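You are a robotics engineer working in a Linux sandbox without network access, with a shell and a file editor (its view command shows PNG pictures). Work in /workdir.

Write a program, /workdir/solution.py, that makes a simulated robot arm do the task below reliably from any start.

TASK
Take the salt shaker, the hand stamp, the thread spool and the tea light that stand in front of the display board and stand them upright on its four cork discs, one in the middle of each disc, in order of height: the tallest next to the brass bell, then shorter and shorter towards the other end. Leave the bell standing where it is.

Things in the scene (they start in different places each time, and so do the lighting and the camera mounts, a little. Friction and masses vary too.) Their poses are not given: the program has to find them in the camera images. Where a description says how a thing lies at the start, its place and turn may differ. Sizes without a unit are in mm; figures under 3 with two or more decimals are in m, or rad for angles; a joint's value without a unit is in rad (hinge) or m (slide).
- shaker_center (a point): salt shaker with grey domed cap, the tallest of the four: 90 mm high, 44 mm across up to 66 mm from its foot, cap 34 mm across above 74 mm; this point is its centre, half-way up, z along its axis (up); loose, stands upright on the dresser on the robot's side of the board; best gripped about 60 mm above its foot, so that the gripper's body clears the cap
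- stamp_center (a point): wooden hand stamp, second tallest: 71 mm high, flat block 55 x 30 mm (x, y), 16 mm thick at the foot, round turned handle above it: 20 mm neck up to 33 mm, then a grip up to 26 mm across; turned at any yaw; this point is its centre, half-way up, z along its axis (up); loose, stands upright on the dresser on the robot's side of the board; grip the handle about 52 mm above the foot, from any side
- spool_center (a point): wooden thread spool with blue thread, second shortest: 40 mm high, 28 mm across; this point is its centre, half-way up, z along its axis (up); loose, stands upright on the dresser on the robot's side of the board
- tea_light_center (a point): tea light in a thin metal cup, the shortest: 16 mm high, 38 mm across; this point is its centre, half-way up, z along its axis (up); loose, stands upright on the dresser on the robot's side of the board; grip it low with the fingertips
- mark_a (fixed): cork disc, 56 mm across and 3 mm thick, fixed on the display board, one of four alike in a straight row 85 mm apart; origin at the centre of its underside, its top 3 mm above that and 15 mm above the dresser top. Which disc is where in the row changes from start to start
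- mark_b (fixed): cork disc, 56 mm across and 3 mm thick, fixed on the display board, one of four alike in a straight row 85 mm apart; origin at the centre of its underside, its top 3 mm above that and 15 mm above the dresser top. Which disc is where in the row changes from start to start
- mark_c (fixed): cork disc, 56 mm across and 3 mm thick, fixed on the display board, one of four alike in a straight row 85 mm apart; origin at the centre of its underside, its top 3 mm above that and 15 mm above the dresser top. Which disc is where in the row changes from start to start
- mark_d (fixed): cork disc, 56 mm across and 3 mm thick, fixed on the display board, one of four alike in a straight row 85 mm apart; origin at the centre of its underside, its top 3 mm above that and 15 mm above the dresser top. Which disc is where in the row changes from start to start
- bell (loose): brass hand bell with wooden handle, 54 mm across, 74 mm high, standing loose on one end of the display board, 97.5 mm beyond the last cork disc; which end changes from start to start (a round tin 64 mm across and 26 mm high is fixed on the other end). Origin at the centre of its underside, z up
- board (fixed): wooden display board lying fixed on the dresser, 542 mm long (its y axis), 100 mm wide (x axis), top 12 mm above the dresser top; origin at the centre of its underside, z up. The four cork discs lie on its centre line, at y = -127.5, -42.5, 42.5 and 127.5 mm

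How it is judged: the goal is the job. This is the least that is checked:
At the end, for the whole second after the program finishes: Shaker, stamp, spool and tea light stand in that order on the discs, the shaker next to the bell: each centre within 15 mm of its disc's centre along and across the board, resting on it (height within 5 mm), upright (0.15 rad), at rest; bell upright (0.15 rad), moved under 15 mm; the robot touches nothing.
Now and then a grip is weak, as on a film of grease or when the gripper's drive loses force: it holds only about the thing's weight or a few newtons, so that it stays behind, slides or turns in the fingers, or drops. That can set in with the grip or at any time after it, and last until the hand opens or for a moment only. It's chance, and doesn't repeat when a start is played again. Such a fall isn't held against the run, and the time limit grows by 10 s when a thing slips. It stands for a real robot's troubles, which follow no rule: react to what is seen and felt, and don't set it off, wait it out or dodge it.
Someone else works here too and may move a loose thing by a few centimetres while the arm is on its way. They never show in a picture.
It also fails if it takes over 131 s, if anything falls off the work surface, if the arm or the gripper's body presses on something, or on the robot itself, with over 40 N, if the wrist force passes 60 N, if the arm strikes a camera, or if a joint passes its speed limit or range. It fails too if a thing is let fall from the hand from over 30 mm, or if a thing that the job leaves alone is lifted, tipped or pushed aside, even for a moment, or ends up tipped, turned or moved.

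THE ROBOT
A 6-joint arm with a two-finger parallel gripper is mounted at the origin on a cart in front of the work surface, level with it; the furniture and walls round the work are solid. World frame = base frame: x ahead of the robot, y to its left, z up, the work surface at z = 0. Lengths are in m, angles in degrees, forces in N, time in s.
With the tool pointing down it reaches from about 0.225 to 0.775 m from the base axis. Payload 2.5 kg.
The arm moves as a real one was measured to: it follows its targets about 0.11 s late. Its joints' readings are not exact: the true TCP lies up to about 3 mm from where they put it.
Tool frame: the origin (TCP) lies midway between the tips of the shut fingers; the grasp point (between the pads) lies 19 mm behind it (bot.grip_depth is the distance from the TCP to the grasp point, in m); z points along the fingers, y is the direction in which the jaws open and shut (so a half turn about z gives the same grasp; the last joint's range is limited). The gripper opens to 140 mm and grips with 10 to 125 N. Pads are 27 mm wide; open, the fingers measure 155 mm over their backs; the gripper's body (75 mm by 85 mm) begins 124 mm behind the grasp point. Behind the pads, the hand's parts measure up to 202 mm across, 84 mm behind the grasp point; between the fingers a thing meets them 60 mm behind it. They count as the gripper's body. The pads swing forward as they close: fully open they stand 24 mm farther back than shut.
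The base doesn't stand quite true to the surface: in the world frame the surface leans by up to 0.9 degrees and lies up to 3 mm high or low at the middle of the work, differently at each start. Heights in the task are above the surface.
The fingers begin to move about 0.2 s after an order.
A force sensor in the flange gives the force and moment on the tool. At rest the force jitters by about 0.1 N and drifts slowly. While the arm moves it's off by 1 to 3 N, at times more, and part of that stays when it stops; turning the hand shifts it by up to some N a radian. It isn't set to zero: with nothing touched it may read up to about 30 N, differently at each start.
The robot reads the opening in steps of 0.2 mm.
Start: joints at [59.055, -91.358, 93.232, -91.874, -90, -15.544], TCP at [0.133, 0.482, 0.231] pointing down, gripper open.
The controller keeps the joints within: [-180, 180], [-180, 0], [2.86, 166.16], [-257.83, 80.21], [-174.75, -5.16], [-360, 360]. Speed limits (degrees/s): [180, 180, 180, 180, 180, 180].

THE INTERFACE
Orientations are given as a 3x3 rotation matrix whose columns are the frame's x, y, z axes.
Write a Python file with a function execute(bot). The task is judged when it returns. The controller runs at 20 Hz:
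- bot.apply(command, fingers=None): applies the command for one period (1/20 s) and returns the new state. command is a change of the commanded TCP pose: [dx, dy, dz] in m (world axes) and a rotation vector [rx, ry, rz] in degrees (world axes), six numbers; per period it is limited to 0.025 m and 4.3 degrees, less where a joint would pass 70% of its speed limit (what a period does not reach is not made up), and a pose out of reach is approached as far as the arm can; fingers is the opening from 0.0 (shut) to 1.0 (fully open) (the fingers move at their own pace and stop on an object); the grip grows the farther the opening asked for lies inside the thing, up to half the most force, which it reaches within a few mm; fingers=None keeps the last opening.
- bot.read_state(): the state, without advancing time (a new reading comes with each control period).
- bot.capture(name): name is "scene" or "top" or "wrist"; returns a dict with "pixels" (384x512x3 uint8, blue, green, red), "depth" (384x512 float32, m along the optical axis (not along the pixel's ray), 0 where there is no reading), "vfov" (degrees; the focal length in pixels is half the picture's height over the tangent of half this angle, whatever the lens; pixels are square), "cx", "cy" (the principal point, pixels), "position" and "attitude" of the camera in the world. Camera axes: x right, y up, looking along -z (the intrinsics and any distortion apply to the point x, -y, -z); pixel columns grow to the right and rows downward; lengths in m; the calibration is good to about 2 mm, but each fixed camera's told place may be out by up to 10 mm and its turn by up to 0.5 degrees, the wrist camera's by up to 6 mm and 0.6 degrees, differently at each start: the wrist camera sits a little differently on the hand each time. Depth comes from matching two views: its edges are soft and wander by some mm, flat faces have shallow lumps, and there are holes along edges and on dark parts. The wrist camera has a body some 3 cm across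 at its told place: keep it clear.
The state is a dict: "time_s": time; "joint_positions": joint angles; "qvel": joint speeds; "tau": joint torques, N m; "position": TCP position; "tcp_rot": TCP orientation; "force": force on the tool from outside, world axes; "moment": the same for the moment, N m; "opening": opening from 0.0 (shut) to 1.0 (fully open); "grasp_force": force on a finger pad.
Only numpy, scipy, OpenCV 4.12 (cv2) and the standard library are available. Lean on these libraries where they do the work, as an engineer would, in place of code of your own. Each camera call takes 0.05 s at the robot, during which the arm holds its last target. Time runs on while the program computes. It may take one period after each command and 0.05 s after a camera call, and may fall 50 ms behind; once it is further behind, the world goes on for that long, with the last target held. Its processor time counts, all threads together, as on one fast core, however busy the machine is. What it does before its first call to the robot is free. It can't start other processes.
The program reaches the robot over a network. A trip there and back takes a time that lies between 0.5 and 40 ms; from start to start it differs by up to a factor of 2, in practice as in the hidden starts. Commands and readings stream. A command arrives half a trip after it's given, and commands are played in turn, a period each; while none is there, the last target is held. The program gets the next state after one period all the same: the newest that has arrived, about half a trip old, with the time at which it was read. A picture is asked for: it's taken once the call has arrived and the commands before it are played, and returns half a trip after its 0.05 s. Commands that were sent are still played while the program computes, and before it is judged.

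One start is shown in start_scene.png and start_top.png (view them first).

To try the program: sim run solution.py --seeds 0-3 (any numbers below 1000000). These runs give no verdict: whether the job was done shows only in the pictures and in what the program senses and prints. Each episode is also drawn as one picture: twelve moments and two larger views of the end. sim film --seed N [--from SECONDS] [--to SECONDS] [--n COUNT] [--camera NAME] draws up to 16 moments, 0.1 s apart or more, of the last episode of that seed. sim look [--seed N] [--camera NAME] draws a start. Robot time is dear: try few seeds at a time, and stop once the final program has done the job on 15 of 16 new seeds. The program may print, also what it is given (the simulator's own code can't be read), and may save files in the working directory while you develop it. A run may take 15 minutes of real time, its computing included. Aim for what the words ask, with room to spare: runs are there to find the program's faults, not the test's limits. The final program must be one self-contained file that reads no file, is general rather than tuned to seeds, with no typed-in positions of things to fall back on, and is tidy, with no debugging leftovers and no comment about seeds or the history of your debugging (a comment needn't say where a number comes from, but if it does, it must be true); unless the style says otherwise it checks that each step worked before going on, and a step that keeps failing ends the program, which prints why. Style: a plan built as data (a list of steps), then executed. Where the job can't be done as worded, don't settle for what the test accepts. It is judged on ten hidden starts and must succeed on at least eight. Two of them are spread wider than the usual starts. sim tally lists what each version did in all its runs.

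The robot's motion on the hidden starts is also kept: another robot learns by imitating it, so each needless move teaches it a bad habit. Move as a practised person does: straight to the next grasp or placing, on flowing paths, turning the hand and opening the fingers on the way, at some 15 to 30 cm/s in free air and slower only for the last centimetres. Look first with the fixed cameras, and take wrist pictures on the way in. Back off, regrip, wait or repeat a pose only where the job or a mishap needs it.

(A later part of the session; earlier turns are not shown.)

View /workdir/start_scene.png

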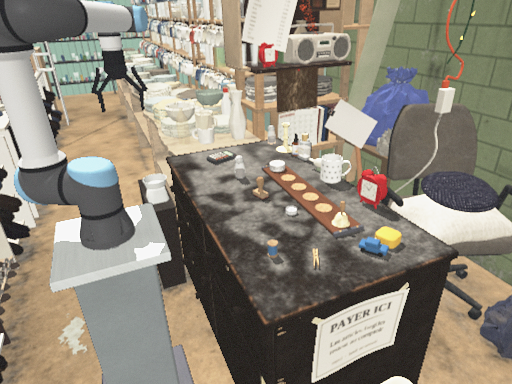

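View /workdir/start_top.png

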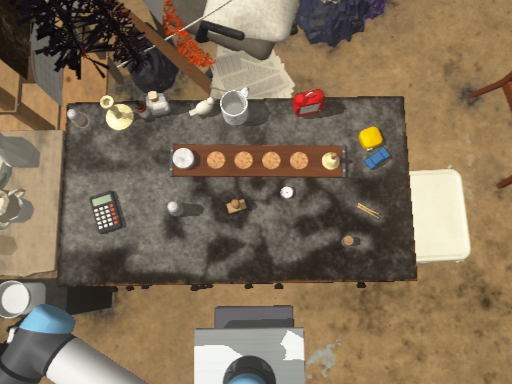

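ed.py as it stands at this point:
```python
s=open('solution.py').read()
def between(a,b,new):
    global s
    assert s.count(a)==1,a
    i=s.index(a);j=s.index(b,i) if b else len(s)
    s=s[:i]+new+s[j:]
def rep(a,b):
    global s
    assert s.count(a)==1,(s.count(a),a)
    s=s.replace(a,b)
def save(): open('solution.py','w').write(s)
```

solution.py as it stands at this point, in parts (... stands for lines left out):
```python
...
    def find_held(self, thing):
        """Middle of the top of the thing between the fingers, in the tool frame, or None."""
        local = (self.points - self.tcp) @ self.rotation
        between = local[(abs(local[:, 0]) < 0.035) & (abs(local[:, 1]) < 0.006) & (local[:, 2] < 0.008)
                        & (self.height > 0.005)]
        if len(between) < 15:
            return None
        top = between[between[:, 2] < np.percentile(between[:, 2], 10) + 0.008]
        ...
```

```bash
cd /workdir; python3 - <<'E'
from ed import *
rep('''        between = local[(abs(local[:, 0]) < 0.035) & (abs(local[:, 1]) < 0.006) & (local[:, 2] < 0.008)
                        & (self.height > 0.005)]
''','''        slot = [thing.top_width / 2 + thing.height / 4, 0.006]
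        between = local[(abs(local[:, :2]) < slot).all(1) & (local[:, 2] < 0.008) & (self.height > 0.005)]
''')
save()
E
cat > t2.py <<'E'
from u import *
import solution as S,glob,sys
bad=0;n=0
shots=[load(s)['top'] for s in range(12)]+[load(s)['top2'] for s in range(12)]+[pickle.load(open(f'data/r{s}.pkl','rb'))[1][0] for s in sys.argv[1:]]
def run(c):
    sc=S.Scene(S.TopView(c));return np.vstack([sc.discs]+[t.foot[:2] for t in sc.things]),len(sc.clutter)
for i,c in enumerate(shots):
    ref,nc=run(c)
    for g in ([.55]*3,[.75]*3,[1.25]*3,[1.5]*3,[.8,.95,1.1],[1.2,1,.85],[.7,.8,.9]):
        n+=1
        try:
            r,k=run(dict(c,pixels=np.clip(c['pixels']*np.array(g),0,255).astype(np.uint8)));e=np.linalg.norm(r-ref,axis=1)
            if e.max()>.006 or k>1.6*nc: bad+=1;print(i,g,(e*1e3).round(),nc,k)
        except S.Mishap as m: bad+=1;print(i,g,m)
print(bad,n)
E
OPENBLAS_NUM_THREADS=1 python3 t2.py; sed -n 1,480p solution.py
```

```bash
cd /workdir; sed -n '481,$p' solution.py
```

```text
0 [0.55, 0.55, 0.55] the tea light is not to be seen in front of the board
0 [0.8, 0.95, 1.1] [0. 0. 0. 0. 0. 0. 0. 0.] 1303 2379
0 [1.2, 1, 0.85] the thread spool is not to be seen in front of the board
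0 [0.7, 0.8, 0.9] [0. 0. 0. 0. 0. 0. 0. 0.] 1303 2365
1 [0.55, 0.55, 0.55] the tea light is not to be seen in front of the board
1 [0.8, 0.95, 1.1] the salt shaker is not to be seen in front of the board
1 [0.7, 0.8, 0.9] the salt shaker is not to be seen in front of the board
2 [0.55, 0.55, 0.55] the tea light is not to be seen in front of the board
2 [0.8, 0.95, 1.1] [0. 0. 0. 1. 0. 0. 0. 2.] 1253 2324
2 [1.2, 1, 0.85] the thread spool is not to be seen in front of the board
2 [0.7, 0.8, 0.9] [0. 0. 0. 1. 0. 0. 0. 2.] 1253 2223
3 [0.55, 0.55, 0.55] the tea light is not to be seen in front of the board
3 [0.8, 0.95, 1.1] [0. 0. 1. 1. 0. 0. 0. 1.] 1489 2611
3 [1.2, 1, 0.85] the thread spool is not to be seen in front of the board
3 [0.7, 0.8, 0.9] [0. 0. 0. 1. 0. 0. 0. 0.] 1489 2606
4 [0.55, 0.55, 0.55] the tea light is not to be seen in front of the board
4 [1.5, 1.5, 1.5] the thread spool is not to be seen in front of the board
4 [0.8, 0.95, 1.1] [1. 1. 1. 1. 0. 0. 0. 1.] 1315 2242
4 [1.2, 1, 0.85] the thread spool is not to be seen in front of the board
4 [0.7, 0.8, 0.9] [1. 1. 1. 1. 0. 0. 0. 1.] 1315 2199
5 [0.55, 0.55, 0.55] the tea light is not to be seen in front of the board
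5 [1.5, 1.5, 1.5] no row of four cork discs between a bell and a tin is in view
5 [1.2, 1, 0.85] no row of four cork discs between a bell and a tin is in view
6 [0.55, 0.55, 0.55] the tea light is not to be seen in front of the board
6 [0.75, 0.75, 0.75] the tea light is not to be seen in front of the board
6 [1.5, 1.5, 1.5] [  1.   0.   0.   0.   0.   0.   0. 101.] 1362 1335
6 [0.8, 0.95, 1.1] [0. 0. 0. 0. 0. 0. 0. 1.] 1362 2284
6 [1.2, 1, 0.85] the thread spool is not to be seen in front of the board
6 [0.7, 0.8, 0.9] [0. 0. 0. 0. 0. 0. 0. 1.] 1362 2270
7 [0.55, 0.55, 0.55] the tea light is not to be seen in front of the board
7 [0.8, 0.95, 1.1] [0. 0. 0. 0. 0. 0. 0. 2.] 1195 2258
7 [1.2, 1, 0.85] the thread spool is not to be seen in front of the board
7 [0.7, 0.8, 0.9] [0. 0. 0. 0. 0. 0. 0. 0.] 1195 2198
8 [0.55, 0.55, 0.55] the tea light is not to be seen in front of the board
8 [1.5, 1.5, 1.5] [  1.   1.   1.   1.   0.   0. 240. 579.] 1316 1235
9 [0.55, 0.55, 0.55] the tea light is not to be seen in front of the board
9 [1.5, 1.5, 1.5] [  0.   0.   0.   1.   0.   0.   0. 675.] 1258 1238
9 [0.8, 0.95, 1.1] [1. 0. 0. 1. 0. 0. 0. 1.] 1258 2297
9 [1.2, 1, 0.85] the thread spool is not to be seen in front of the board
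9 [0.7, 0.8, 0.9] [1. 0. 0. 1. 0. 0. 0. 1.] 1258 2198
10 [0.55, 0.55, 0.55] the tea light is not to be seen in front of the board
10 [0.8, 0.95, 1.1] the salt shaker is not to be seen in front of the board
10 [1.2, 1, 0.85] the thread spool is not to be seen in front of the board
10 [0.7, 0.8, 0.9] the tea light is not to be seen in front of the board
11 [0.55, 0.55, 0.55] the tea light is not to be seen in front of the board
11 [0.75, 0.75, 0.75] the tea light is not to be seen in front of the board
11 [0.8, 0.95, 1.1] the tea light is not to be seen in front of the board
11 [1.2, 1, 0.85] the thread spool is not to be seen in front of the board
11 [0.7, 0.8, 0.9] [0. 0. 0. 0. 0. 0. 0. 2.] 1518 2623
12 [0.55, 0.55, 0.55] the tea light is not to be seen in front of the board
12 [0.8, 0.95, 1.1] [0. 0. 0. 0. 0. 0. 0. 0.] 1321 2391
12 [1.2, 1, 0.85] the thread spool is not to be seen in front of the board
12 [0.7, 0.8, 0.9] [0. 0. 0. 0. 0. 0. 0. 0.] 1321 2383
13 [0.55, 0.55, 0.55] the tea light is not to be seen in front of the board
13 [0.8, 0.95, 1.1] the salt shaker is not to be seen in front of the board
13 [0.7, 0.8, 0.9] the salt shaker is not to be seen in front of the board
14 [0.55, 0.55, 0.55] the tea light is not to be seen in front of the board
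14 [0.8, 0.95, 1.1] [1. 1. 0. 0. 0. 0. 0. 2.] 1245 2310
14 [1.2, 1, 0.85] the thread spool is not to be seen in front of the board
14 [0.7, 0.8, 0.9] [0. 0. 0. 1. 0. 0. 0. 2.] 1245 2222
15 [0.55, 0.55, 0.55] the tea light is not to be seen in front of the board
15 [0.8, 0.95, 1.1] [0. 0. 0. 1. 0. 0. 0. 1.] 1451 2582
15 [1.2, 1, 0.85] the thread spool is not to be seen in front of the board
15 [0.7, 0.8, 0.9] [0. 0. 0. 1. 0. 0. 0. 1.] 1451 2581
16 [0.55, 0.55, 0.55] the tea light is not to be seen in front of the board
16 [1.5, 1.5, 1.5] the thread spool is not to be seen in front of the board
16 [0.8, 0.95, 1.1] [1. 1. 1. 1. 0. 0. 0. 1.] 1321 2238
16 [1.2, 1, 0.85] the thread spool is not to be seen in front of the board
16 [0.7, 0.8, 0.9] [1. 1. 1. 1. 0. 0. 0. 1.] 1321 2192
17 [0.55, 0.55, 0.55] the tea light is not to be seen in front of the board
17 [1.5, 1.5, 1.5] no row of four cork discs between a bell and a tin is in view
17 [0.8, 0.95, 1.1] [0. 0. 0. 0. 0. 0. 0. 1.] 1321 2120
17 [1.2, 1, 0.85] no row of four cork discs between a bell and a tin is in view
18 [0.55, 0.55, 0.55] the tea light is not to be seen in front of the board
18 [0.75, 0.75, 0.75] the tea light is not to be seen in front of the board
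18 [1.5, 1.5, 1.5] [  0.   0.   0.   0.   0.   0.   0. 101.] 1377 1350
18 [0.8, 0.95, 1.1] [0. 0. 0. 0. 0. 0. 0. 2.] 1377 2305
18 [1.2, 1, 0.85] the thread spool is not to be seen in front of the board
18 [0.7, 0.8, 0.9] [0. 0. 0. 0. 0. 0. 0. 2.] 1377 2289
19 [0.55, 0.55, 0.55] the tea light is not to be seen in front of the board
19 [0.8, 0.95, 1.1] [1. 1. 1. 1. 0. 0. 0. 3.] 1230 2285
19 [1.2, 1, 0.85] the thread spool is not to be seen in front of the board
19 [0.7, 0.8, 0.9] [1. 0. 0. 0. 0. 0. 0. 1.] 1230 2222
20 [0.55, 0.55, 0.55] the tea light is not to be seen in front of the board
20 [1.5, 1.5, 1.5] the thread spool is not to be seen in front of the board
21 [0.55, 0.55, 0.55] the tea light is not to be seen in front of the board
21 [1.5, 1.5, 1.5] [  1.   1.   1.   1.   0.   0.   0. 675.] 1246 1236
21 [0.8, 0.95, 1.1] [1. 0. 0. 1. 0. 0. 0. 1.] 1246 2295
21 [1.2, 1, 0.85] the thread spool is not to be seen in front of the board
21 [0.7, 0.8, 0.9] [1. 0. 0. 1. 0. 0. 0. 1.] 1246 2194
22 [0.55, 0.55, 0.55] the tea light is not to be seen in front of the board
22 [0.8, 0.95, 1.1] the salt shaker is not to be seen in front of the board
22 [1.2, 1, 0.85] the thread spool is not to be seen in front of the board
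22 [0.7, 0.8, 0.9] the tea light is not to be seen in front of the board
23 [0.55, 0.55, 0.55] the tea light is not to be seen in front of the board
23 [0.75, 0.75, 0.75] the tea light is not to be seen in front of the board
23 [0.8, 0.95, 1.1] the tea light is not to be seen in front of the board
23 [1.2, 1, 0.85] the thread spool is not to be seen in front of the board
23 [0.7, 0.8, 0.9] [0. 0. 0. 0. 0. 0. 0. 2.] 1472 2573
99 168
"""Stand four things on the display board's cork discs, the tallest next to the bell.

The top camera gives the layout, wrist pictures taken on the way refine it, and a
plan (a list of steps) is executed. A step that goes wrong raises Mishap, and the
steps that put it right are spliced into the plan.

Lengths are in m and angles in degrees. A pose is [x, y, z, yaw, pitch] of the TCP.
"""
from collections import Counter, deque, namedtuple
from dataclasses import dataclass
from itertools import combinations, combinations_with_replacement

import cv2
import numpy as np
from scipy import ndimage
from scipy.optimize import least_squares
from scipy.spatial import ConvexHull, KDTree, distance
from scipy.spatial.transform import Rotation

cv2.setNumThreads(1)

# The board; heights are above the dresser
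BOARD_HALF = np.array([0.271, 0.050])
BOARD_TOP = 0.012
DISC_TOP = 0.015
DISC_WIDTH = 0.056
DISC_PITCH = 0.085
BELL_OFFSET = 0.225         # from the board's middle; the tin is opposite
BELL_RADIUS, BELL_TOP = 0.027, 0.086
TIN_RADIUS, TIN_TOP = 0.032, 0.038

# The hand
FULL_OPENING = 0.140
PAD_HALF = 0.0135
PAD_LENGTH = 0.060
WRIST_LENGTH = 0.34         # from the TCP back to the wrist's centre
JAW_ROOM = 0.028            # opening beyond a thing's width when the fingers pass it
SQUEEZE = 0.009             # opening asked for inside a thing's width

# Motion
PERIOD = 0.05
CRUISE = 0.27
UP_DOWN = 0.19
CLOSE_IN = 0.07             # speed over the last centimetres
CREEP = 0.010               # speed when feeling for contact
TURN_RATE = 70.0
SMOOTHING = np.hanning(12)[1:-1] / np.hanning(12).sum()
CLEARANCE = 0.025
INNER_RADIUS = 0.32         # paths bend round the base at this distance
OUTER_RADIUS = 0.75
SAFE_HEIGHT = 0.13          # of the fingertips, above every one of the things
LOOK_HEIGHT = 0.17
LEAN = 45.0                 # of the hand, either way, to stand a fallen thing up
UP = np.array([0, 0, 1, 0, 0])

TOUCH_FORCE = 3.0
KNOCK_FORCE = 15.0
CENTRED = 0.006             # a thing farther than this from its disc's middle is placed again
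MAX_TRIES = 6               # searches for one thing before giving up

Step = namedtuple("Step", "action thing")
PICK_AND_PLACE = ("reach", "grip", "carry", "set_down", "check")
STAND_UP = ("reach_fallen", "grip", "swing_upright", "set_down", "search")
LAY_OUT = ("reach_fallen", "grip", "lay_out", "set_down", "search")


def steps(actions, thing):
    return [Step(action, thing) for action in actions]


class Mishap(Exception):
    """A step did not have the effect it should."""


@dataclass(eq=False)
class Thing:
    name: str
    slot: int               # its disc, counted from the bell
    wooden: bool
    height: float
    crown: float            # height of the middle of its top face
    top_width: float        # as it shows in the wrist camera's depth
    width: float            # where it is gripped
    radius: float           # of its footprint
    tip: float              # height of the fingertips above its foot when gripping
    shoulder: float         # height up to which it is wider than where it is gripped
    outline: tuple          # (height, least radius, greatest radius) in mm, from the foot up
    foot: np.ndarray = None
    fallen: float = None    # heading from foot to top while it lies on its side
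    dip: float = 0.0        # how far its top then points below the level
    askew: bool = False     # it stands tilted, with its foot on an edge
    seen_close: bool = False

    def top_points(self):
        """Obstacle points on top of it."""
        xy, z = self.foot[:2], self.foot[2]
        if self.fallen is not None:
            return np.vstack([cylinder(xy + share * self.height * direction(self.fallen), self.radius, z + self.radius)
                              for share in (0.15, 0.5, 0.85)])
        return np.vstack([cylinder(xy, self.radius, z + self.shoulder), cylinder(xy, self.width / 2, z + self.height)])

    def surface_misses(self, lying, points):
        """How far the points are from its surface if it lies as [foot x, y, z, heading, dip]."""
        level_part, down = direction(lying[4])
        axis = np.r_[level_part * direction(lying[3]), -down]
        along = (points - lying[:3]) @ axis
        out = norm(points - lying[:3] - np.outer(along, axis))
        stations, least, greatest = np.transpose(self.outline) / 1000
        beside = out - np.clip(out, np.interp(along, stations, least), np.interp(along, stations, greatest))
        return np.maximum(beside, abs(along - self.height / 2) - self.height / 2)


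def make_things():
    return [
        Thing("salt shaker", slot=0, wooden=False, height=0.090, crown=0.089, top_width=0.030, width=0.038,
              radius=0.022, tip=0.041, shoulder=0.045,
              outline=((0, 19, 20), (33, 21, 22), (70, 15, 16), (82, 16, 17), (90, 8, 10))),
        Thing("hand stamp", slot=1, wooden=True, height=0.071, crown=0.0705, top_width=0.024, width=0.026,
              radius=0.032, tip=0.033, shoulder=0.016,
              outline=((0, 15, 31), (16, 15, 31), (19, 8, 10), (33, 8, 10), (60, 13, 13), (71, 7, 9))),
        Thing("thread spool", slot=2, wooden=True, height=0.040, crown=0.040, top_width=0.027, width=0.028,
              radius=0.014, tip=0.008, shoulder=0.0, outline=((0, 13, 14), (40, 13, 14))),
        Thing("tea light", slot=3, wooden=False, height=0.016, crown=0.008, top_width=0.041, width=0.038,
              radius=0.019, tip=0.0045, shoulder=0.0, outline=((0, 19, 19), (16, 19, 19))),
    ]


# ---------------------------------------------------------------- geometry

def norm(v):
    return np.linalg.norm(v, axis=-1)


def heading(v):
    return np.degrees(np.arctan2(v[1], v[0]))


def direction(angle):
    return np.array([np.cos(np.radians(angle)), np.sin(np.radians(angle))])


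def along_across(xy, origin, angle):
    """Plane coordinates in a frame at origin, turned by angle."""
    return (xy - origin) @ np.array([direction(angle), direction(angle + 90)]).T


def attitude(pose):
    return Rotation.from_euler("ZYX", [pose[3], pose[4], 180], degrees=True)


def cylinder(xy, radius, top):
    """Obstacle points that cover the top of an upright cylinder."""
    rings = [xy + r * direction(np.arange(0, 360, 20)).T for r in np.arange(radius, 0, -0.008)]
    return np.c_[np.vstack(rings), np.full(18 * len(rings), top)]


def level(plane, xy):
    return xy @ plane[:2] + plane[2]


def fit_plane(points, tolerances):
    """The dresser top as z = ax + by + c, fitted with ever fewer outliers."""
    points = points[(points[:, 0] > 0.25) & (norm(points[:, :2]) < 0.85) & (abs(points[:, 2]) < 0.035)]
    if len(points) < 200:
        raise Mishap("the dresser top is not in view")
    design = np.c_[points[:, :2], np.ones(len(points))]
    plane = np.array([0, 0, np.percentile(points[:, 2], 35)])
    for tolerance in tolerances:
        near = abs(design @ plane - points[:, 2]) < tolerance
        plane = np.linalg.lstsq(design[near], points[near, 2], rcond=None)[0]
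    return plane


def focal_length(shot):
    return shot["depth"].shape[0] / 2 / np.tan(np.radians(shot["vfov"]) / 2)


def pixel_rays(shot, stride=1):
    """World direction of each pixel, scaled to unit depth."""
    rows, cols = shot["depth"].shape
    v, u = np.mgrid[:rows:stride, :cols:stride]
    focal = focal_length(shot)
    return np.dstack([(u - shot["cx"]) / focal, (shot["cy"] - v) / focal, -np.ones(u.shape)]) @ shot["attitude"].T


Patch = namedtuple("Patch", "members centre length width angle diameter")


def patches(points, chosen, cell=0.002):
    """Connected patches that the chosen points cover, seen from straight above."""
    index = np.flatnonzero(chosen)
    if len(index) < 10:
        return []
    xy = points[index, :2]
    corner = xy.min(0) - 3 * cell
    cells = np.round((xy - corner) / cell).astype(int)
    grid = np.zeros(cells.max(0) + 4, np.uint8)
    grid[tuple(cells.T)] = 1
    grid = cv2.morphologyEx(grid, cv2.MORPH_CLOSE, np.ones((3, 3), np.uint8))
    _, labels, stats, centroids = cv2.connectedComponentsWithStats(grid)
    owner = labels[tuple(cells.T)]
    diameters = 2 * cell * np.sqrt(stats[:, cv2.CC_STAT_AREA] / np.pi)
< truncated lines 303-328 >
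...eight == ndimage.maximum_filter(height, 9))[keep]
        self.colours = cv2.blur(shot["pixels"], (3, 3))[keep]
        self.hue, self.saturation, self.value = cv2.cvtColor(self.colours[None], cv2.COLOR_BGR2HSV)[0].T
        self.in_reach = (self.points[:, 0] > 0.2) & (norm(self.points[:, :2]) < 0.85)
        self.brightness = self.value / np.median(self.value[self.in_reach])

    def at_height(self, height):
        """Where the pixels' rays pass the given height above the dresser."""
        normal = np.r_[-self.plane[:2], 1]
        depth = (height + self.plane[2] - self.eye @ normal) / (self.rays @ normal)
        return np.c_[self.eye[:2] + self.rays[:, :2] * depth[:, None], np.broadcast_to(height, depth.shape)]

    def find_discs(self):
        """The four disc centres, beginning next to the bell."""
        on_board = self.in_reach & (abs(self.points[:, 2] - DISC_TOP) < 0.010) & (self.saturation > 80)
        green = self.colours[:, 1]
        split, _ = cv2.threshold(green[on_board], 0, 255, cv2.THRESH_OTSU)
        centres = [p.centre for p in patches(self.at_height(DISC_TOP), on_board & (green > split), 0.003)
                   if abs(p.diameter - DISC_WIDTH) < 0.014 and p.length < 0.08 and self.highest(p.centre) < TIN_TOP]
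        offsets = (np.arange(4) - 1.5) * DISC_PITCH
        rows = []
        for four in map(np.array, combinations(centres, 4)):
            middle = four.mean(0)
            axis = np.linalg.svd(four - middle)[2][0]
            row = middle + np.outer(offsets, axis)
            misfit = distance.cdist(row, four).min(1).max()
            if misfit < 0.010:
                ends = [middle + side * BELL_OFFSET * axis for side in (-1, 1)]
                if min(map(self.highest, ends)) > (DISC_TOP + TIN_TOP) / 2:
                    rows.append((misfit, row if self.bell_likeness(ends[0]) > self.bell_likeness(ends[1]) else row[::-1]))
        if not rows:
            raise Mishap("no row of four cork discs between a bell and a tin is in view")
        return min(rows, key=lambda fit: fit[0])[1]

    def highest(self, xy):
        return self.points[norm(self.points[:, :2] - xy) < 0.025, 2].max(initial=0)

    def bell_likeness(self, xy):
        """The bell is both taller and more strongly coloured than the tin."""
        return self.highest(xy) / BELL_TOP + self.saturation[norm(self.points[:, :2] - xy) < 0.025].mean() / 128

    def find(self, thing, region):
        """Where the thing stands within the region, or None."""
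        fits = self.pale_spots(thing, region) if thing.height < 0.02 else self.peaks(thing, region)
        misfit, xy = min(fits, key=lambda fit: fit[0], default=(np.inf, None))
        return xy if misfit < 0.022 else None

    def pale_spots(self, thing, region):
        """Misfit and place of each bright round spot; for a thing too low to show in this camera's depth."""
        pale = region & (self.saturation < 70) & (self.points[:, 2] < 0.028)
        points = self.at_height(thing.crown)
        for floor in (130, 160, 190, 220):
            for spot in patches(points, pale & (self.value > floor), 0.003):
                dullness = 1 - np.median(self.value[spot.members]) / 255
                yield abs(spot.diameter - thing.width) + abs(spot.length - thing.width) + 0.04 * dullness, spot.centre

    def peaks(self, thing, region):
        """Misfit and place of each free-standing peak of about the thing's height and colour."""
        height = self.points[:, 2]
        wood = (self.saturation > 85) & (self.saturation < 200) & (self.hue > 8) & (self.hue < 26)
        right_colour = wood if thing.wooden else self.saturation <= 85
        for i in np.flatnonzero(region & self.is_peak & (abs(height - thing.height) < 0.024)):
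            away = norm(self.points[:, :2] - self.points[i, :2])
            top = (away < 0.024) & (height > 0.75 * height[i])
            around = (away > 0.04) & (away < 0.055)
            if np.sum(height[around] < 0.02) > 0.6 * around.sum() and right_colour[top].mean() > 0.3:
                yield abs(height[i] + 0.004 - thing.height), self.at_height(thing.height - 0.005)[top, :2].mean(0)


def wrist_camera_error(shot, state):
    """How far the wrist camera misplaces things (tool frame), judged by the wide open fingers.

    The pads' inner faces give y, the front faces of the slanting links give x, and the
    distance between those links gives z.
    """
    link_face, link_slope, link_offset = 0.0113, 0.85, 0.159
    depth = shot["depth"][::2, ::2]
    close = (depth > 0) & (depth < 0.25)
    cloud = shot["position"] + pixel_rays(shot, 2)[close] * depth[close, None]
    hand = (cloud - state["position"]) @ state["tcp_rot"]
    error = np.zeros(3)
    for _ in range(4):
        x, y, z = (hand - error).T
        for side in (-1, 1):
            beside = side * y - link_slope * z - link_offset
            pad = (abs(z + 0.0625) < 0.0225) & (abs(x) < 0.006) & (abs(side * y - FULL_OPENING / 2) < 0.009)
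            link = (abs(z + 0.136) < 0.024) & (abs(beside) < 0.013) & (abs(x - link_face) < 0.009)
            if min(pad.sum(), link.sum()) < 20:
                return np.zeros(3)
            error += np.array([np.median(x[link]) - link_face, np.median(y[pad]),
                               -beside[link].mean() / link_slope]) / 2
    return error


class WristView:
    """A wrist picture as world points, without the hand and without depth's blurred edges."""

    def __init__(self, shot, mount, error, opening):
        self.rotation = shot["attitude"] @ mount[1].T
        self.tcp = shot["position"] - self.rotation @ mount[0]
        depth = cv2.medianBlur(shot["depth"], 3)
        step = cv2.morphologyEx(depth, cv2.MORPH_GRADIENT, np.ones((3, 3), np.uint8))[::2, ::2]
        depth = depth[::2, ::2]
        cloud = shot["position"] - self.rotation @ error + pixel_rays(shot, 2) * depth[..., None]
        x, y, z = np.moveaxis((cloud - self.tcp) @ self.rotation, -1, 0)
        pads = (abs(x) < PAD_HALF + 0.004) & (abs(abs(y) - opening / 2 - 0.008) < 0.010) & (z < 0.002)
        hand = (depth > 0) & (pads | ((abs(x) < 0.045) & (z < -PAD_LENGTH)))
        keep = (depth > 0) & (step < 0.008) & ~ndimage.binary_dilation(hand, iterations=2)
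        self.points = cloud[keep]
        self.plane = fit_plane(self.points[::7], (0.007, 0.005, 0.003, 0.002, 0.001, 0.001))
        height = cloud[..., 2] - level(self.plane, cloud[..., :2])
        self.height = height[keep]
        self.disc_rims = cloud[self.cork_border(shot["pixels"][::2, ::2], np.where(keep, height, 0))][:, :2]

    @staticmethod
    def cork_border(pixels, height):
        """The pixels where the yellowish cork meets the board's reddish wood."""
        on_board = abs(height - (BOARD_TOP + DISC_TOP) / 2) < 0.004
        blue, green, red = np.moveaxis(pixels + 1.0, -1, 0)
        on_board &= blue < 0.85 * red
        bare = on_board & (height < BOARD_TOP + 0.001)
        if bare.sum() < 300:
            return np.zeros_like(bare)
        cork = green / red > 1.14 * np.median((green / red)[bare])
        cork, wood = (ndimage.binary_dilation(ndimage.binary_opening(on_board & part)) for part in (cork, ~cork))
        return cork & wood & on_board

    def find_upright(self, thing, scene, within):
        """Foot of the thing if it is seen standing within that distance of its last place."""
        near = norm(self.points[:, :2] - thing.foot[:2]) < within + thing.radius
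        points, height = self.points[near], self.height[near]
        relief = height - scene.support(points[:, :2])
        feet = []
        for patch in patches(points, relief > max(thing.crown - 0.012, 0.005)):
            core = patch.members[norm(points[patch.members, :2] - patch.centre) < 0.007]
            whole = abs(patch.diameter - thing.top_width) < 0.0055 and patch.length - patch.width < 0.009
            if len(core) >= 5 and whole and abs(np.median(relief[core]) - thing.crown) < 0.0045:
                # Only the summit of a domed top is seen all round; the axis is square to the dresser.
                summit = patches(points[patch.members], relief[patch.members] > thing.crown - 0.005)
                xy = max(summit, key=lambda part: part.diameter, default=patch).centre + thing.crown * self.plane[:2]
                feet.append(np.r_[xy, scene.ground(xy, thing.radius / 2)])
        feet = [foot for foot in feet if scene.vacant(foot[None, :2], thing)[0]]
        return min(feet, key=lambda foot: norm(foot - thing.foot), default=None)

    def find_askew(self, thing, scene):
        """Where to take hold of the thing, given as a foot, if it is seen standing tilted by the board."""
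        near = (abs(scene.board_frame(self.points[:, :2])) < BOARD_HALF + 0.06).all(1)
        near &= self.height > max(DISC_TOP + 0.0015, thing.height - 0.012)
        points, height = self.points[near], self.height[near]
        feet = []
        for patch in patches(points, scene.vacant(points[:, :2], thing)):
            rise = np.percentile(height[patch.members], 95) - thing.crown
            if -0.005 < rise < 0.024 and abs(patch.length - thing.top_width) < 0.01:
                body = (norm(self.points[:, :2] - patch.centre) < thing.top_width) & (self.height > 0.8 * thing.crown)
                body[body] = abs(self.height[body] - scene.support(self.points[body, :2])) > 0.004
                xy = np.array(cv2.minEnclosingCircle((1000 * self.points[body, :2]).astype(np.float32))[0]) / 1000
                feet.append(np.r_[xy, scene.ground(xy, thing.radius + PAD_HALF) - 0.002])
        return min(feet, key=lambda foot: norm(foot - thing.foot), default=None)

    def find_fallen(self, thing, scene):
        """How the thing lies, as [foot x, y, z, heading, dip], if it is seen on its side."""
        relief = self.height - scene.support(self.points[:, :2])
        proud = (relief > 0.007) & (norm(self.points[:, :2]) < 0.85)
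        points, relief = self.points[proud], relief[proud]
        size = max(thing.height, thing.width)
        fits = []
        for patch in patches(points, scene.vacant(points[:, :2], thing)):
            ridge = np.percentile(relief[patch.members], 90)
            if not (0.8 < patch.length / size < 1.3 and 0.8 < ridge / thing.width < 2.3):
                continue
            upper = patch.members[relief[patch.members] > 0.45 * thing.width]
            body = points[upper[::max(len(upper) // 150, 1)]]
            for angle in patch.angle + np.arange(0, 360, 60):
                foot = patch.centre - thing.height / 2 * direction(angle)
                guess = np.r_[foot, np.median(body[:, 2]) - 0.4 * thing.width, angle, 0]
                fit = least_squares(thing.surface_misses, guess, args=(body,), loss="soft_l1", f_scale=0.002,
                                    x_scale=[0.01, 0.01, 0.01, 15, 15], max_nfev=15)
                # Where both ends look alike, the foot is the end nearer to where the thing was last.
                fits.append((np.mean(abs(fit.fun)) + 0.003 * norm(fit.x[:2] - thing.foot[:2]), fit.x))
        misfit, lying = min(fits, key=lambda fit: fit[0], default=(np.inf, None))
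        return lying if misfit < 0.0025 and abs(lying[4]) < 30 else None

    def find_held(self, thing):
        """Middle of the top of the thing between the fingers, in the tool frame, or None."""
        local = (self.points - self.tcp) @ self.rotation
        slot = [thing.top_width / 2 + thing.height / 4, 0.006]
        between = local[(abs(local[:, :2]) < slot).all(1) & (local[:, 2] < 0.008) & (self.height > 0.005)]
        if len(between) < 15:
            return None
        top = between[between[:, 2] < np.percentile(between[:, 2], 10) + 0.008]
        middle = np.percentile(top[:, 0], [2, 98]).mean()
        core = top[abs(top[:, 0] - middle) < thing.top_width / 4]
        return np.array([middle, 0, np.median(core[:, 2])]) if len(core) else None


class Scene:
    """What is known of the dresser: the discs, the things and whatever else stands on it."""

    def __init__(self, top):
        self.plane = np.zeros(3)
        self.top_discs = top.find_discs()       # as the top camera places them
        self.discs = self.top_discs.copy()
        self.things = make_things()
        xy, height = top.points[:, :2], top.points[:, 2]
        board = self.board_frame(xy)
        robot_side = board[:, 1] * np.sign(self.board_frame(np.zeros(2))[1]) > -BOARD_HALF[1]
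        in_front = robot_side & (abs(board[:, 0]) < 2.2 * BOARD_HALF[0])
        region = top.in_reach & in_front & (abs(board) > BOARD_HALF).any(1)
        clutter = top.in_reach & ((height > 0.011) | ((top.saturation > 95) & (top.brightness > 1.4)))
        clutter &= (abs(board) > BOARD_HALF + 0.008).any(1)
        for thing in self.things:
            found = top.find(thing, region)
            if found is None:
                raise Mishap(f"the {thing.name} is not to be seen in front of the board")
            thing.foot = np.r_[found, 0.0]
            region &= norm(xy - found) > thing.radius + 0.004
            clutter &= norm(xy - found) > thing.radius + 0.016
        solid = [i for patch in patches(top.points, clutter, 0.004) for i in patch.members[::3]]
        self.clutter = np.c_[xy[solid], np.maximum(height[solid], 0.011)]
        self.first_places = [thing.foot[:2].copy() for thing in self.things]

    @property
    def facing(self):
        """The yaw at which the hand faces the board squarely."""
        return heading(self.discs[0] - self.discs[3]) % 180 - 90

    def board_frame(self, xy):
        return along_across(xy, self.discs.mean(0), heading(self.discs[0] - self.discs[3]))

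    def support(self, xy):
        """Height above the dresser of what a thing would rest on at each place."""
        board = abs(self.board_frame(xy))
        on_disc = np.hypot(abs(board[:, 0] - DISC_PITCH) - DISC_PITCH / 2, board[:, 1]) < DISC_WIDTH / 2
        return np.where(on_disc, DISC_TOP, BOARD_TOP * (board < BOARD_HALF + 0.004).all(1))

    def ground(self, xy, radius):
        """World height at which a foot of that radius comes to rest here."""
        return level(self.plane, xy) + self.support(cylinder(xy, radius, 0)[:, :2]).max()

    def seat(self, thing):
        """The middle of the top of the thing's disc."""
        xy = self.discs[thing.slot]
        return np.r_[xy, level(self.plane, xy) + DISC_TOP]

    def seated(self, thing, within=CENTRED):
        return thing.fallen is None and not thing.askew and norm(thing.foot[:2] - self.discs[thing.slot]) < within

    def furnishings(self, but=None):
        """World points on top of the clutter, the bell, the tin and the things."""
        middle, to_bell = self.discs.mean(0), BELL_OFFSET * direction(heading(self.discs[0] - self.discs[3]))
        fixed = np.vstack([self.clutter + np.r_[middle - self.top_discs.mean(0), 0],
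                           cylinder(middle + to_bell, BELL_RADIUS, BELL_TOP),
                           cylinder(middle - to_bell, TIN_RADIUS, TIN_TOP)])
```

```text
        fixed[:, 2] += level(self.plane, fixed[:, :2])
        return np.vstack([fixed] + [thing.top_points() for thing in self.things if thing is not but])

    def obstacles(self, but=None):
        """The furnishings and the board."""
        board = np.mgrid[-1:1:70j, -1:1:13j].reshape(2, -1).T * BOARD_HALF
        board = self.discs.mean(0) + along_across(board, 0, -heading(self.discs[0] - self.discs[3]))
        return np.vstack([self.furnishings(but), np.c_[board, level(self.plane, board) + BOARD_TOP]])

    def vacant(self, xy, but):
        """Which of the places are not taken by something known."""
        return KDTree(self.furnishings(but)[:, :2]).query(xy)[0] > 0.005

    def update(self, view):
        """Take the dresser's level and the discs' places from a wrist picture."""
        self.plane = view.plane
        rims = view.disc_rims[distance.cdist(view.disc_rims, self.discs).min(1) < DISC_WIDTH - 0.004]
        if len(rims) < 60:
            return
        middle = self.discs.mean(0)

        def moved(change):
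            return middle + change[:2] + along_across(self.discs, middle, -change[2])

        def misses(change):
            return np.r_[distance.cdist(rims, moved(change)).min(1) - DISC_WIDTH / 2, np.full(20, 0.001 * change[2])]

        change = np.zeros(3)
        for loss, scale in (("soft_l1", 0.004), ("cauchy", 0.0015)):
            change = least_squares(misses, change, loss=loss, f_scale=scale, x_scale=[0.01, 0.01, 1], max_nfev=8).x
        discs, good = moved(change), abs(misses(change)[:len(rims)]) < 0.0025
        spokes = (rims - discs[distance.cdist(rims, discs).argmin(1)])[good] / (DISC_WIDTH / 2)
        if good.mean() > 0.7 and np.linalg.eigvalsh(spokes.T @ spokes)[0] > 20:
            self.discs = discs
            for thing in self.things:
                if not thing.seen_close:
                    thing.foot[:2] += change[:2]


# ---------------------------------------------------------------- moving

class Arm:
    """Plays a queue of poses, one a period; the queue may be changed on the way."""

    def __init__(self, bot):
        self.bot = bot
        self.state = bot.read_state()
        self.pose = np.r_[self.state["position"], heading(self.state["tcp_rot"][:, 0]), 0.0]
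        self.stride = np.zeros(5)
        self.queue = np.empty((0, 5))
        self.jaws = FULL_OPENING
        self.lifts = deque([self.state["force"][2]], maxlen=7)      # latest upward forces on the tool

    @property
    def opening(self):
        return self.state["opening"] * FULL_OPENING

    @property
    def leaning(self):
        return abs(self.pose[4]) > 1

    @property
    def goal(self):
        return self.queue[-1] if len(self.queue) else self.pose

    def tick(self):
        target = self.queue[0] if len(self.queue) else self.pose
        turn = (attitude(target) * attitude(self.pose).inv()).as_rotvec(degrees=True)
        self.stride, self.pose, self.queue = target - self.pose, target, self.queue[1:]
        self.state = self.bot.apply(np.r_[self.stride[:3], turn], self.jaws / FULL_OPENING)
        self.lifts.append(self.state["force"][2])

    def bump(self):
        """The sudden part of the upward force on the tool."""
        return self.lifts[-1] - np.median(self.lifts)

    def advance(self):
        """One period of a motion in free air; a knock makes the arm draw back."""
        self.tick()
        if self.stride[2] < 0 and self.bump() > KNOCK_FORCE:
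            self.queue = np.r_[self.state["position"], self.pose[3:]] + np.outer([0.003, 0.005, 0.005], UP)
            while len(self.queue):
                self.tick()
            raise Mishap("the hand came down on something")

    def finish(self, but=0):
        while len(self.queue) > but:
            self.advance()

    def wait_for(self, condition, seconds):
        for _ in range(round(seconds / PERIOD)):
            self.tick()
            if condition():
                return True
        return False

    def true_up(self):
        """Finish moving, then make up for any motion that the controller's joint speed limit cut off."""
        self.finish()
        self.wait_for(lambda: abs(self.state["qvel"]).max() < 0.5, 0.4)
        turn = attitude(self.pose) * Rotation.from_matrix(self.state["tcp_rot"]).inv()
        self.state = self.bot.apply(np.r_[self.pose[:3] - self.state["position"], turn.as_rotvec(degrees=True)])

    def brake(self):
        """Replace the queue by a short stop."""
        self.queue = self.pose + np.outer(np.cumsum([0.75, 0.45, 0.15]), self.stride)

    def overlay(self, offsets):
        """Add a further motion to whatever is queued."""
        count = max(len(offsets), len(self.queue))
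        self.queue = sum(np.vstack([part, np.tile(last, (count - len(part), 1))])
                         for part, last in ((self.queue, self.goal), (offsets, offsets[-1])))

    def steer(self, goal, periods):
        """Ease the queued motion over to a slightly different goal."""
        self.overlay(np.outer(np.sin(np.linspace(0, np.pi / 2, periods + 1)[1:]) ** 2, goal - self.goal))

    def follow(self, poses, speeds):
        """Go on from the present goal through the poses, with the corners rounded."""
        path = np.vstack([self.goal, poses]) - self.goal
        legs = np.diff(path, axis=0)
        seconds = np.maximum(norm(legs[:, :3]) / speeds, abs(legs[:, 3]) / TURN_RATE) + abs(legs[:, 4]) / TURN_RATE
        times = np.r_[0, np.cumsum(seconds + 1e-6)]
        ticks = np.arange(1, times[-1] / PERIOD + len(SMOOTHING)) * PERIOD
        self.overlay(np.column_stack([np.convolve(np.interp(ticks, times, axis), SMOOTHING)[:len(ticks)]
                                      for axis in path.T]))

    def travel(self, goal, obstacles, radius, hang=0.0, approach=0.03):
        """Rise, cross over the obstacles on a taut arc and come straight down on the goal.

        radius is that of the fingers with their load, which hangs down by hang.
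        """
        self.brake()
        start = self.goal
        share = np.linspace(0, 1, 25)
        path = start + np.outer(share, goal - start)
        out = norm(path[:, :2])
        path[:, :2] *= np.maximum(1, min(INNER_RADIUS, out[0], out[-1]) / out)[:, None]
        gap = distance.cdist(path[:, :2], obstacles[:, :2]) - radius - 0.02
        needed = np.select([gap < 0, gap < 0.03], [hang, -PAD_LENGTH], -1) + obstacles[:, 2] + CLEARANCE
        floor = np.maximum(needed.max(1), hang + CLEARANCE + 0.01)
        floor[0] = max(floor[0], start[2])
        floor[-1] = max(floor[-1], goal[2] + approach)
        corners = np.sort(ConvexHull(np.vstack([np.c_[share, floor], [[0, -1], [1, -1]]])).vertices)[:-2]
        path[:, 2] = np.interp(share, share[corners], floor[corners])
        self.follow([*path, goal + min(approach, 0.016) * UP, goal],
                    np.r_[UP_DOWN, np.full(len(path) - 1, CRUISE), UP_DOWN, CLOSE_IN])


def hand_points(opening):
    """Points on the outside of the fingers, the gripper's body and the camera, in the tool frame."""
    slices = ((0, PAD_HALF, 0.008), (0.022, PAD_HALF, 0.012), (0.045, PAD_HALF, 0.016),
              (0.07, 0.019, 0.035), (0.105, 0.019, 0.035), (0.143, 0.04, 0.035))
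    points = [(x, side * (opening / 2 + y), -behind) for behind, half, thick in slices
              for x in (-half, 0, half) for y in (0, thick) for side in (-1, 1)]
    return np.array(points + [(x, 0, -0.143) for x in (-0.04, 0.04)] + [(0.1, y, -0.205) for y in (-0.03, 0)])


def hand_room(poses, opening, obstacles):
    """For each pose, the least distance between the hand and the obstacles, which reach down to the dresser."""
    outline, rooms = hand_points(opening), []
    for pose in poses:
        hand = pose[:3] + attitude(pose).apply(outline)
        near = obstacles[((obstacles > hand.min(0) - 0.04).all(1)) & (obstacles < hand.max(0) + 0.04)[:, :2].all(1)]
        over = np.maximum(hand[:, None, 2] - near[:, 2], 0)
        rooms.append(np.hypot(distance.cdist(hand[:, :2], near[:, :2]), over).min(initial=0.04))
    return np.array(rooms)


def roomiest(poses, opening, obstacles, wanted_yaw, enough=0.018):
    """Of the poses, the one that leaves the hand room with the least turn."""
    room = np.minimum(hand_room(poses, opening, obstacles), enough)
    return poses[np.argmax(room - 1e-4 * abs(np.array(poses)[:, 3] - wanted_yaw))]


def easy_yaws(xy, wanted):
    """Yaws round the wanted one that keep the camera on the hand's far side."""
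    return [yaw for yaw in wanted + np.arange(-360, 361, 7.5) if abs(yaw - heading(xy)) < 100]


def unwound(yaw, xy):
    """The same yaw, within half a turn of the arm's own heading."""
    return heading(xy) + (yaw - heading(xy) + 180) % 360 - 180


def reachable(pose):
    wrist = pose[:3] - attitude(pose).apply([0, 0, WRIST_LENGTH])
    return INNER_RADIUS < norm(wrist[:2]) < OUTER_RADIUS and wrist[0] > 0.2


def side_grip(scene, foot, fallen, dip, station, lean):
    """Pose for gripping a fallen thing that far from its foot, the hand leaning back over its top."""
    level_part, down = station * direction(dip)
    under = foot[:2] + level_part * direction(fallen)
    lowest = max(foot[2] - down - 0.010, scene.ground(under, 0.04) + 0.004)     # of the pads' corners
    corner = PAD_HALF * np.sin(np.radians(lean))
    return np.r_[under - corner * direction(fallen), lowest + corner, unwound(fallen + 180, under), -lean]


# ---------------------------------------------------------------- the steps

class Job:
    """The steps that plans are made of. A step may return further steps to be done next."""

    def __init__(self, bot):
        self.bot = bot
        self.arm = Arm(bot)
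        self.scene = Scene(TopView(bot.capture("top")))
        state, shot = self.arm.state, bot.capture("wrist")
        self.mount = ((shot["position"] - state["position"]) @ state["tcp_rot"],
                      state["tcp_rot"].T @ shot["attitude"])
        self.camera_error = wrist_camera_error(shot, state)
        self.held_foot = None       # of the held thing, in the tool frame
        self.held_top = None
        self.held_feel = None       # opening and pad force of the grip
        self.gap = 0.0              # left under the held thing for set_down to feel its way through

    # -- sensing

    def look(self):
        view = WristView(self.bot.capture("wrist"), self.mount, self.camera_error, self.arm.opening)
        self.scene.update(view)
        return view

    def look_from(self, pose):
        """Take the empty hand up to a pose above all the things, and look."""
        arm = self.arm
        if arm.leaning:
            arm.follow([np.r_[arm.goal[:2], max(arm.goal[2], SAFE_HEIGHT), arm.goal[3:]], pose], CRUISE)
            arm.true_up()
        else:
            arm.travel(pose, self.scene.obstacles(), arm.jaws / 2 + 0.01, approach=0)
        arm.finish()
        return self.look()

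    def sight(self, thing, view, within):
        """Note where the thing stands, if the picture shows it standing."""
        foot = upright = view.find_upright(thing, self.scene, within)
        if upright is None and thing.askew:
            foot = view.find_askew(thing, self.scene)
        if foot is not None:
            thing.foot, thing.fallen, thing.askew, thing.seen_close = foot, None, upright is None, True
        return foot is not None

    def sight_anyhow(self, thing, view):
        """Note where the thing is, whether it stands, lies or leans."""
        thing.askew = False
        if self.sight(thing, view, 0.5):
            return True
        lying = view.find_fallen(thing, self.scene)
        if lying is not None:
            thing.foot, thing.fallen, thing.dip, thing.seen_close = lying[:3], lying[3], lying[4], True
            return True
        thing.askew = True
        return self.sight(thing, view, 0.0)

    def in_view(self, thing):
        """Whether the wrist camera now sees the thing's top past the fingers."""
        state, eye = self.arm.state, self.mount[0]
        top = (thing.foot + [0, 0, thing.height] - state["position"]) @ state["tcp_rot"]
        scale = eye[2] / (eye[2] - top[2])
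        x, y, _ = eye + scale * (top - eye)
        radius = scale * thing.top_width / 2 + 0.003
        ahead = PAD_HALF < x - radius and max(x, abs(y)) + radius < 0.12
        between = abs(x) < 0.04 and abs(y) + radius < self.arm.opening / 2
        return ahead or between

    def feel(self):
        return self.arm.opening, self.arm.state["grasp_force"]

    def empty_handed(self):
        opening, force = self.feel()
        return opening < self.arm.jaws + 0.001 and force < 1.0

    def grip_changed(self):
        (opening, force), (old_opening, old_force) = self.feel(), self.held_feel
        return abs(opening - old_opening) > 0.0012 or force < 0.5 * old_force - 1

    def keep_hold(self, thing):
        """One period of carrying."""
        self.arm.advance()
        thing.foot = np.r_[self.arm.state["position"][:2], thing.foot[2]]
        if self.empty_handed():
            raise Mishap(f"the {thing.name} slipped from the fingers")

    # -- picking and placing

    def reach(self, thing):
        """Bring the open fingers down round the thing, following it in wrist pictures."""
        arm, scene = self.arm, self.scene
        opening, start = thing.width + JAW_ROOM, arm.pose

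        def grip_pose(yaw, enough):
            position, obstacles = thing.foot + [0, 0, thing.tip], scene.obstacles(thing)
            if hand_room([np.r_[position, yaw, 0]], opening, obstacles)[0] > enough:
                return np.r_[position, yaw, 0]
            return roomiest([np.r_[position, y, 0] for y in easy_yaws(position, yaw)], opening, obstacles, yaw)

        def set_out(goal):
            way = norm(goal[:2] - arm.pose[:2])
            if way < 0.007 and abs(goal[3] - arm.pose[3]) < 1:
                arm.brake()
                arm.follow([np.r_[goal[:2], max(arm.goal[2], goal[2]), goal[3:]], goal], [CRUISE, CLOSE_IN])
            else:
                hover = np.interp(way, [0.05, 0.12], [CLEARANCE, 0.06])
                arm.travel(goal, scene.obstacles(), opening / 2 + 0.01, approach=thing.height - thing.tip + hover)

        def away():
            return norm(arm.pose[:2] - arm.goal[:2])

        def last_chance():
            return away() < 0.003 and arm.pose[2] < thing.foot[2] + thing.height + 0.04

        def run_until(done):
            while len(arm.queue) and not done():
                if norm(arm.pose[:2] - start[:2]) > 0.015:
                    arm.jaws = opening
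                arm.advance()

        def correct():
            """Aim at the thing's newly seen place; tell whether the present approach can be kept."""
            goal = grip_pose(arm.goal[3], 0.0 if thing.askew else 0.008)
            spare = np.count_nonzero(arm.queue[:, 2] > thing.foot[2] + thing.height + 0.005)
            change = goal - arm.goal
            slight = norm(change[:2]) < max(0.003 * spare, 0.007) and abs(change[3]) <= 0.6 * spare
            if slight:
                arm.steer(goal, max(spare, 6))
            else:
                set_out(goal)
            return slight

        if not scene.vacant(cylinder(scene.discs[thing.slot], thing.radius, 0)[:, :2], thing).all():
            raise Mishap(f"something lies on the {thing.name}'s disc")
        close_by = norm(thing.foot[:2] - start[:2]) < 0.06 and abs(start[3] - heading(start)) < 100
        wanted = start[3] if close_by else scene.facing
        if thing.askew and thing.height > thing.width:      # jaws that close across the edge set it straight
            wanted = scene.facing + np.copysign(90, heading(thing.foot) - scene.facing)
        set_out(grip_pose(wanted, 0.0 if thing.askew else 0.018))
        run_until(lambda: last_chance() or (away() < 0.09 and self.in_view(thing)))
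        if away() > 0.01 and self.sight(thing, self.look(), 0.08):
            correct()
        for _ in range(3):
            run_until(last_chance)
            if not self.sight(thing, self.look(), 0.08):
                raise Mishap(f"the {thing.name} does not stand where it did")
            if correct():
                break
        else:
            raise Mishap(f"the {thing.name} does not keep still")
        try:
            arm.finish(but=2)
        except Mishap:
            thing.tip += 0.002      # after a knock, do not go down so far again
            raise

    def grip(self, thing):
        """Close the fingers; a picture taken before they arrive tells how the thing will sit in them."""
        arm = self.arm
        arm.jaws = thing.width - SQUEEZE
        arm.tick()
        arm.tick()
        if thing.fallen is None:
            view = self.look()
            self.sight(thing, view, 0.015)
            top = view.find_held(thing)
            crown = thing.foot + [0, 0, thing.crown] if top is None else view.tcp + view.rotation @ top
        openings = [arm.opening]

        def closed():
            openings.append(arm.opening)
            return arm.opening < thing.width + 0.007 and abs(openings[-1] - openings[-2]) < 0.001

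        if not arm.wait_for(closed, 1.0) or self.empty_handed():
            raise Mishap(f"the fingers did not close on the {thing.name}")
        to_tool = attitude(arm.pose).inv()
        self.held_foot = to_tool.apply(thing.foot - arm.pose[:3]) * [1, 0, 1]
        if thing.fallen is None:
            self.held_top = to_tool.apply(crown - arm.pose[:3]) * [1, 0, 1]
        self.held_feel = self.feel()

    def carry(self, thing):
        """Take the held thing to just above its disc, watching how it sits in the fingers."""
        arm, scene = self.arm, self.scene
        start, slip = arm.pose, np.zeros(3)

        def seat_pose(yaw):
            self.gap = (BOARD_TOP if thing.askew else 0.0012) + 0.5 * abs(slip[0])
            pose = np.r_[scene.seat(thing), yaw, 0] + (self.gap + slip[2]) * UP
            pose[:3] -= attitude(pose).apply(self.held_foot)
            return pose

        def set_out(goal):
            arm.travel(goal, scene.obstacles(thing), max(thing.radius, thing.width / 2 + 0.01),
                       hang=self.held_foot[2] + slip[2])

        def left():
            return norm(arm.pose[:3] - arm.goal[:3])

        wanted = np.clip(start[3], scene.facing - 30, scene.facing + 30)
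        set_out(roomiest([seat_pose(yaw) for yaw in easy_yaws(scene.seat(thing), wanted)],
                         thing.width + JAW_ROOM, scene.furnishings(thing), wanted, enough=0.011))
        looks = [lambda: arm.state["position"][2] > start[2] + 0.004, lambda: left() < 0.07, lambda: left() < 0.018]
        while looks:
            self.keep_hold(thing)
            due = looks[0]()
            if not due and not self.grip_changed():
                continue
            self.held_feel = self.feel()
            view = self.look()
            top = view.find_held(thing)
            if top is not None:
                slip = top - self.held_top
            elif self.feel()[1] < 0.5:
                raise Mishap(f"the {thing.name} is no longer between the fingers")
            if slip[2] > 0.004 and norm(view.tcp[:2] - start[:2]) < 0.01:
                raise Mishap(f"the {thing.name} did not come up with the fingers")
            goal = seat_pose(arm.goal[3])
            if goal[2] - arm.goal[2] > 0.012:
                set_out(goal)
            else:
                arm.steer(goal, int(np.clip(len(arm.queue) - 4, 4, 8)))
                looks = looks[1:] if due else looks

    def set_down(self, thing):
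        """Come the rest of the way down until the thing is felt to rest, and let go."""
        arm = self.arm
        while len(arm.queue) > 3 and arm.bump() < 2 * TOUCH_FORCE:
            arm.tick()
        if arm.bump() < 2 * TOUCH_FORCE:
            free, seconds = np.median(arm.lifts), (1.5 * self.gap + 0.0025) / CREEP
            arm.overlay(np.outer(np.arange(PERIOD, seconds, PERIOD), -CREEP * UP))
            arm.wait_for(lambda: arm.lifts[-1] - free > TOUCH_FORCE, seconds + 0.1)
        arm.queue = np.array([[*arm.pose[:2], arm.state["position"][2], *arm.pose[3:]]])
        self.let_go(thing)

    def let_go(self, thing):
        arm = self.arm
        arm.jaws = thing.width + JAW_ROOM
        if not arm.wait_for(lambda: arm.opening > arm.jaws - 0.004, 1.0):
            raise Mishap("the fingers did not open")

    def check(self, thing):
        if not self.sight(thing, self.look(), 0.04) or not self.scene.seated(thing):
            raise Mishap(f"the {thing.name} does not stand in the middle of its disc")

    def inspect(self, _):
        """Draw the hand back to where its camera takes in the whole row, and see that all is in place."""
        scene = self.scene
        xy = scene.discs.mean(0) - 0.04 * direction(scene.facing)
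        view = self.look_from(np.r_[xy, LOOK_HEIGHT, scene.facing, 0])
        for thing in scene.things:
            if not self.sight(thing, view, 0.06) or not scene.seated(thing, 1.7 * CENTRED):
                print(f"The {thing.name} seems to have left its place.")
                return [Step("search", thing), Step("inspect", thing)]

    # -- putting mishaps right

    def put_down(self, thing):
        """Stop and free the hand; a thing still in it is first lowered to whatever lies beneath."""
        arm = self.arm
        arm.brake()
        if arm.jaws < thing.width and not arm.wait_for(self.empty_handed, 0.2):
            top = self.look().find_held(thing)
            if top is not None or self.feel()[1] > 0.5:
                sure = top is not None and thing.fallen is None
                hang = max(top[2] + thing.crown, 0.005) if sure else 0.01
                drop = max(arm.pose[2] - hang - self.scene.ground(arm.pose[:2], thing.radius / 2), 0)
                self.gap = min(drop, 0.002 if sure else thing.height) / 1.5
                if drop > 0.003:
                    arm.follow([arm.goal - (drop - 1.5 * self.gap) * UP], CLOSE_IN)
                    self.set_down(thing)
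        self.let_go(thing)
        arm.finish()

    def search(self, thing):
        """Find the thing, from here if it can be seen, and tell what is still to be done with it."""
        if self.arm.leaning or not self.sight(thing, self.look(), 0.12):
            self.look_around(thing)
        if thing.fallen is not None:
            return steps(STAND_UP if self.can_lean(thing, thing.foot, thing.fallen) else LAY_OUT, thing)
        return [] if self.scene.seated(thing) else steps(PICK_AND_PLACE, thing)

    def look_around(self, thing):
        """Look for the thing from above where it was lost, then round about, and watch it come to rest."""
        lost = thing.foot[:2]
        for offset in ((0, 0), (0.12, 0), (0, 0.25), (-0.12, 0), (0, -0.25)):
            xy = lost + offset - 0.07 * direction(self.scene.facing)
            xy *= np.clip(norm(xy), INNER_RADIUS, OUTER_RADIUS - 0.05) / norm(xy)
            view = self.look_from(np.r_[xy, LOOK_HEIGHT, self.scene.facing, 0])
            for _ in range(15):
                before = thing.foot
                if not self.sight_anyhow(thing, view):
                    break
                if thing.fallen is None or norm(thing.foot - before) < 0.002:
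                    return
                self.arm.wait_for(lambda: False, 0.3)
                view = self.look()
        raise Mishap(f"the {thing.name} cannot be found")

    def leaning_grip(self, thing, foot, fallen):
        return side_grip(self.scene, foot, fallen, thing.dip, thing.tip + self.bot.grip_depth, LEAN)

    def can_lean(self, thing, foot, fallen, enough=0.008):
        pose = self.leaning_grip(thing, foot, fallen)
        room = hand_room([pose], thing.width + JAW_ROOM, self.scene.obstacles(thing))[0]
        return reachable(pose) and room > enough and pose[2] < foot[2] + 0.006

    def reach_fallen(self, thing):
        """Bring the fingers round a fallen thing: leaning if there is room, else from straight above."""
        arm, scene = self.arm, self.scene
        if self.can_lean(thing, thing.foot, thing.fallen):
            arm.jaws = thing.width + JAW_ROOM
            goal = self.leaning_grip(thing, thing.foot, thing.fallen)
        else:
            arm.jaws = thing.width + 0.7 * JAW_ROOM
            poses = [side_grip(scene, thing.foot, thing.fallen, thing.dip, share * thing.height, 0)
                     for share in (0.65, 0.5, 0.8, 0.4)]
            room = hand_room(poses, arm.jaws, scene.furnishings(thing))
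            if room.max() < 0.004:
                raise Mishap(f"there is no room for the fingers round the fallen {thing.name}")
            goal = poses[np.argmax(3 * np.minimum(room, 0.01) - np.maximum(np.array(poses)[:, 2], thing.foot[2] - 0.006))]
            goal[3] -= 180 * np.round((goal[3] - heading(goal)) / 180)
        arm.follow([np.r_[goal[:2], SAFE_HEIGHT, goal[3:]], goal + 0.015 * UP, goal], [CRUISE, UP_DOWN, CLOSE_IN / 2])
        arm.finish(but=2)

    def carry_turning(self, thing, goal):
        """Carry a thing gripped on its side to the goal, turning the hand above everything near."""
        self.gap = 0.010
        self.arm.travel(goal + self.gap * UP, self.scene.obstacles(thing), 0.08, hang=norm(self.held_foot) + 0.005)
        while len(self.arm.queue) > 3:
            self.keep_hold(thing)

    def swing_upright(self, thing):
        """Lean the hand the other way, which stands the thing up, and bring it over its disc."""
        seat = self.scene.seat(thing)
        poses = [np.r_[seat, heading(seat) + turn, LEAN + np.clip(thing.dip, -15, 15)] for turn in range(-180, 181, 15)]
        for pose in poses:
            pose[:3] -= attitude(pose).apply(self.held_foot)
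        poses = [pose for pose in poses if reachable(pose)]
        room = hand_room(poses, thing.width + JAW_ROOM, self.scene.furnishings(thing))
        free = [pose for pose, r in zip(poses, room) if r >= min(room.max(), 0.025)]
        self.carry_turning(thing, min(free, key=lambda pose: abs(pose[3] - self.arm.pose[3])))

    def lay_out(self, thing):
        """Move a fallen thing to a free place and turn it so that the leaning hand can take it."""
        arm, scene = self.arm, self.scene
        to_foot = attitude(arm.pose).apply(self.held_foot)
        foot_height = thing.width / 2 + 0.8 * thing.height * max(direction(thing.dip)[1], 0)
        places = [arm.pose[:2]] + [(a + b) / 2 for a, b in combinations_with_replacement(scene.first_places, 2)]
        room = distance.cdist(places, scene.obstacles(thing)[:, :2]).min(1)
        options = [(xy, turn) for xy, r in zip(places, room) if r > 0.08 for turn in range(-105, 106, 15)]
        for xy, turn in sorted(options, key=lambda option: norm(option[0] - arm.pose[:2]) + abs(option[1]) / 300):
            foot = np.r_[xy + along_across(to_foot[:2], 0, -turn), level(scene.plane, xy) + foot_height]
            if all(self.can_lean(thing, foot, thing.fallen + turn + error, 0.02) for error in (-15, 15)):
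                return self.carry_turning(thing, np.r_[xy, foot[2] - to_foot[2], arm.pose[3] + turn, 0])
        raise Mishap(f"there is no free place to turn the {thing.name}")


def execute(bot):
    try:
        job = Job(bot)
    except Mishap as mishap:
        print(f"Stopping: {mishap}.")
        return
    things = job.scene.things
    plan = [step for thing in things for step in steps(PICK_AND_PLACE, thing)] + [Step("inspect", things[-1])]
    searches, trouble = Counter(), None
    while plan:
        action, thing = plan.pop(0)
        searches[thing] += action == "search"
        if searches[thing] > MAX_TRIES:
            print(f"Stopping: the {thing.name} could not be placed; the last trouble was that {trouble}.")
            return
        try:
            plan[:0] = getattr(job, action)(thing) or []
        except Mishap as mishap:
            trouble = mishap
            print(f"In step '{action}': {mishap}.")
            if action == "put_down":
                print("Stopping: the hand cannot be freed.")
                return
            rest = [step for step in plan if step.thing is not thing and step.action != "inspect"]
            retry = [Step("search", thing)]
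            # A thing that cannot be got at waits until the others are out of its way.
            stuck = searches[thing] and action in ("search", "reach", "reach_fallen")
            plan = [Step("put_down", thing), *(rest + retry if stuck else retry + rest), Step("inspect", thing)]
    print("All four things stand on their discs.")
```

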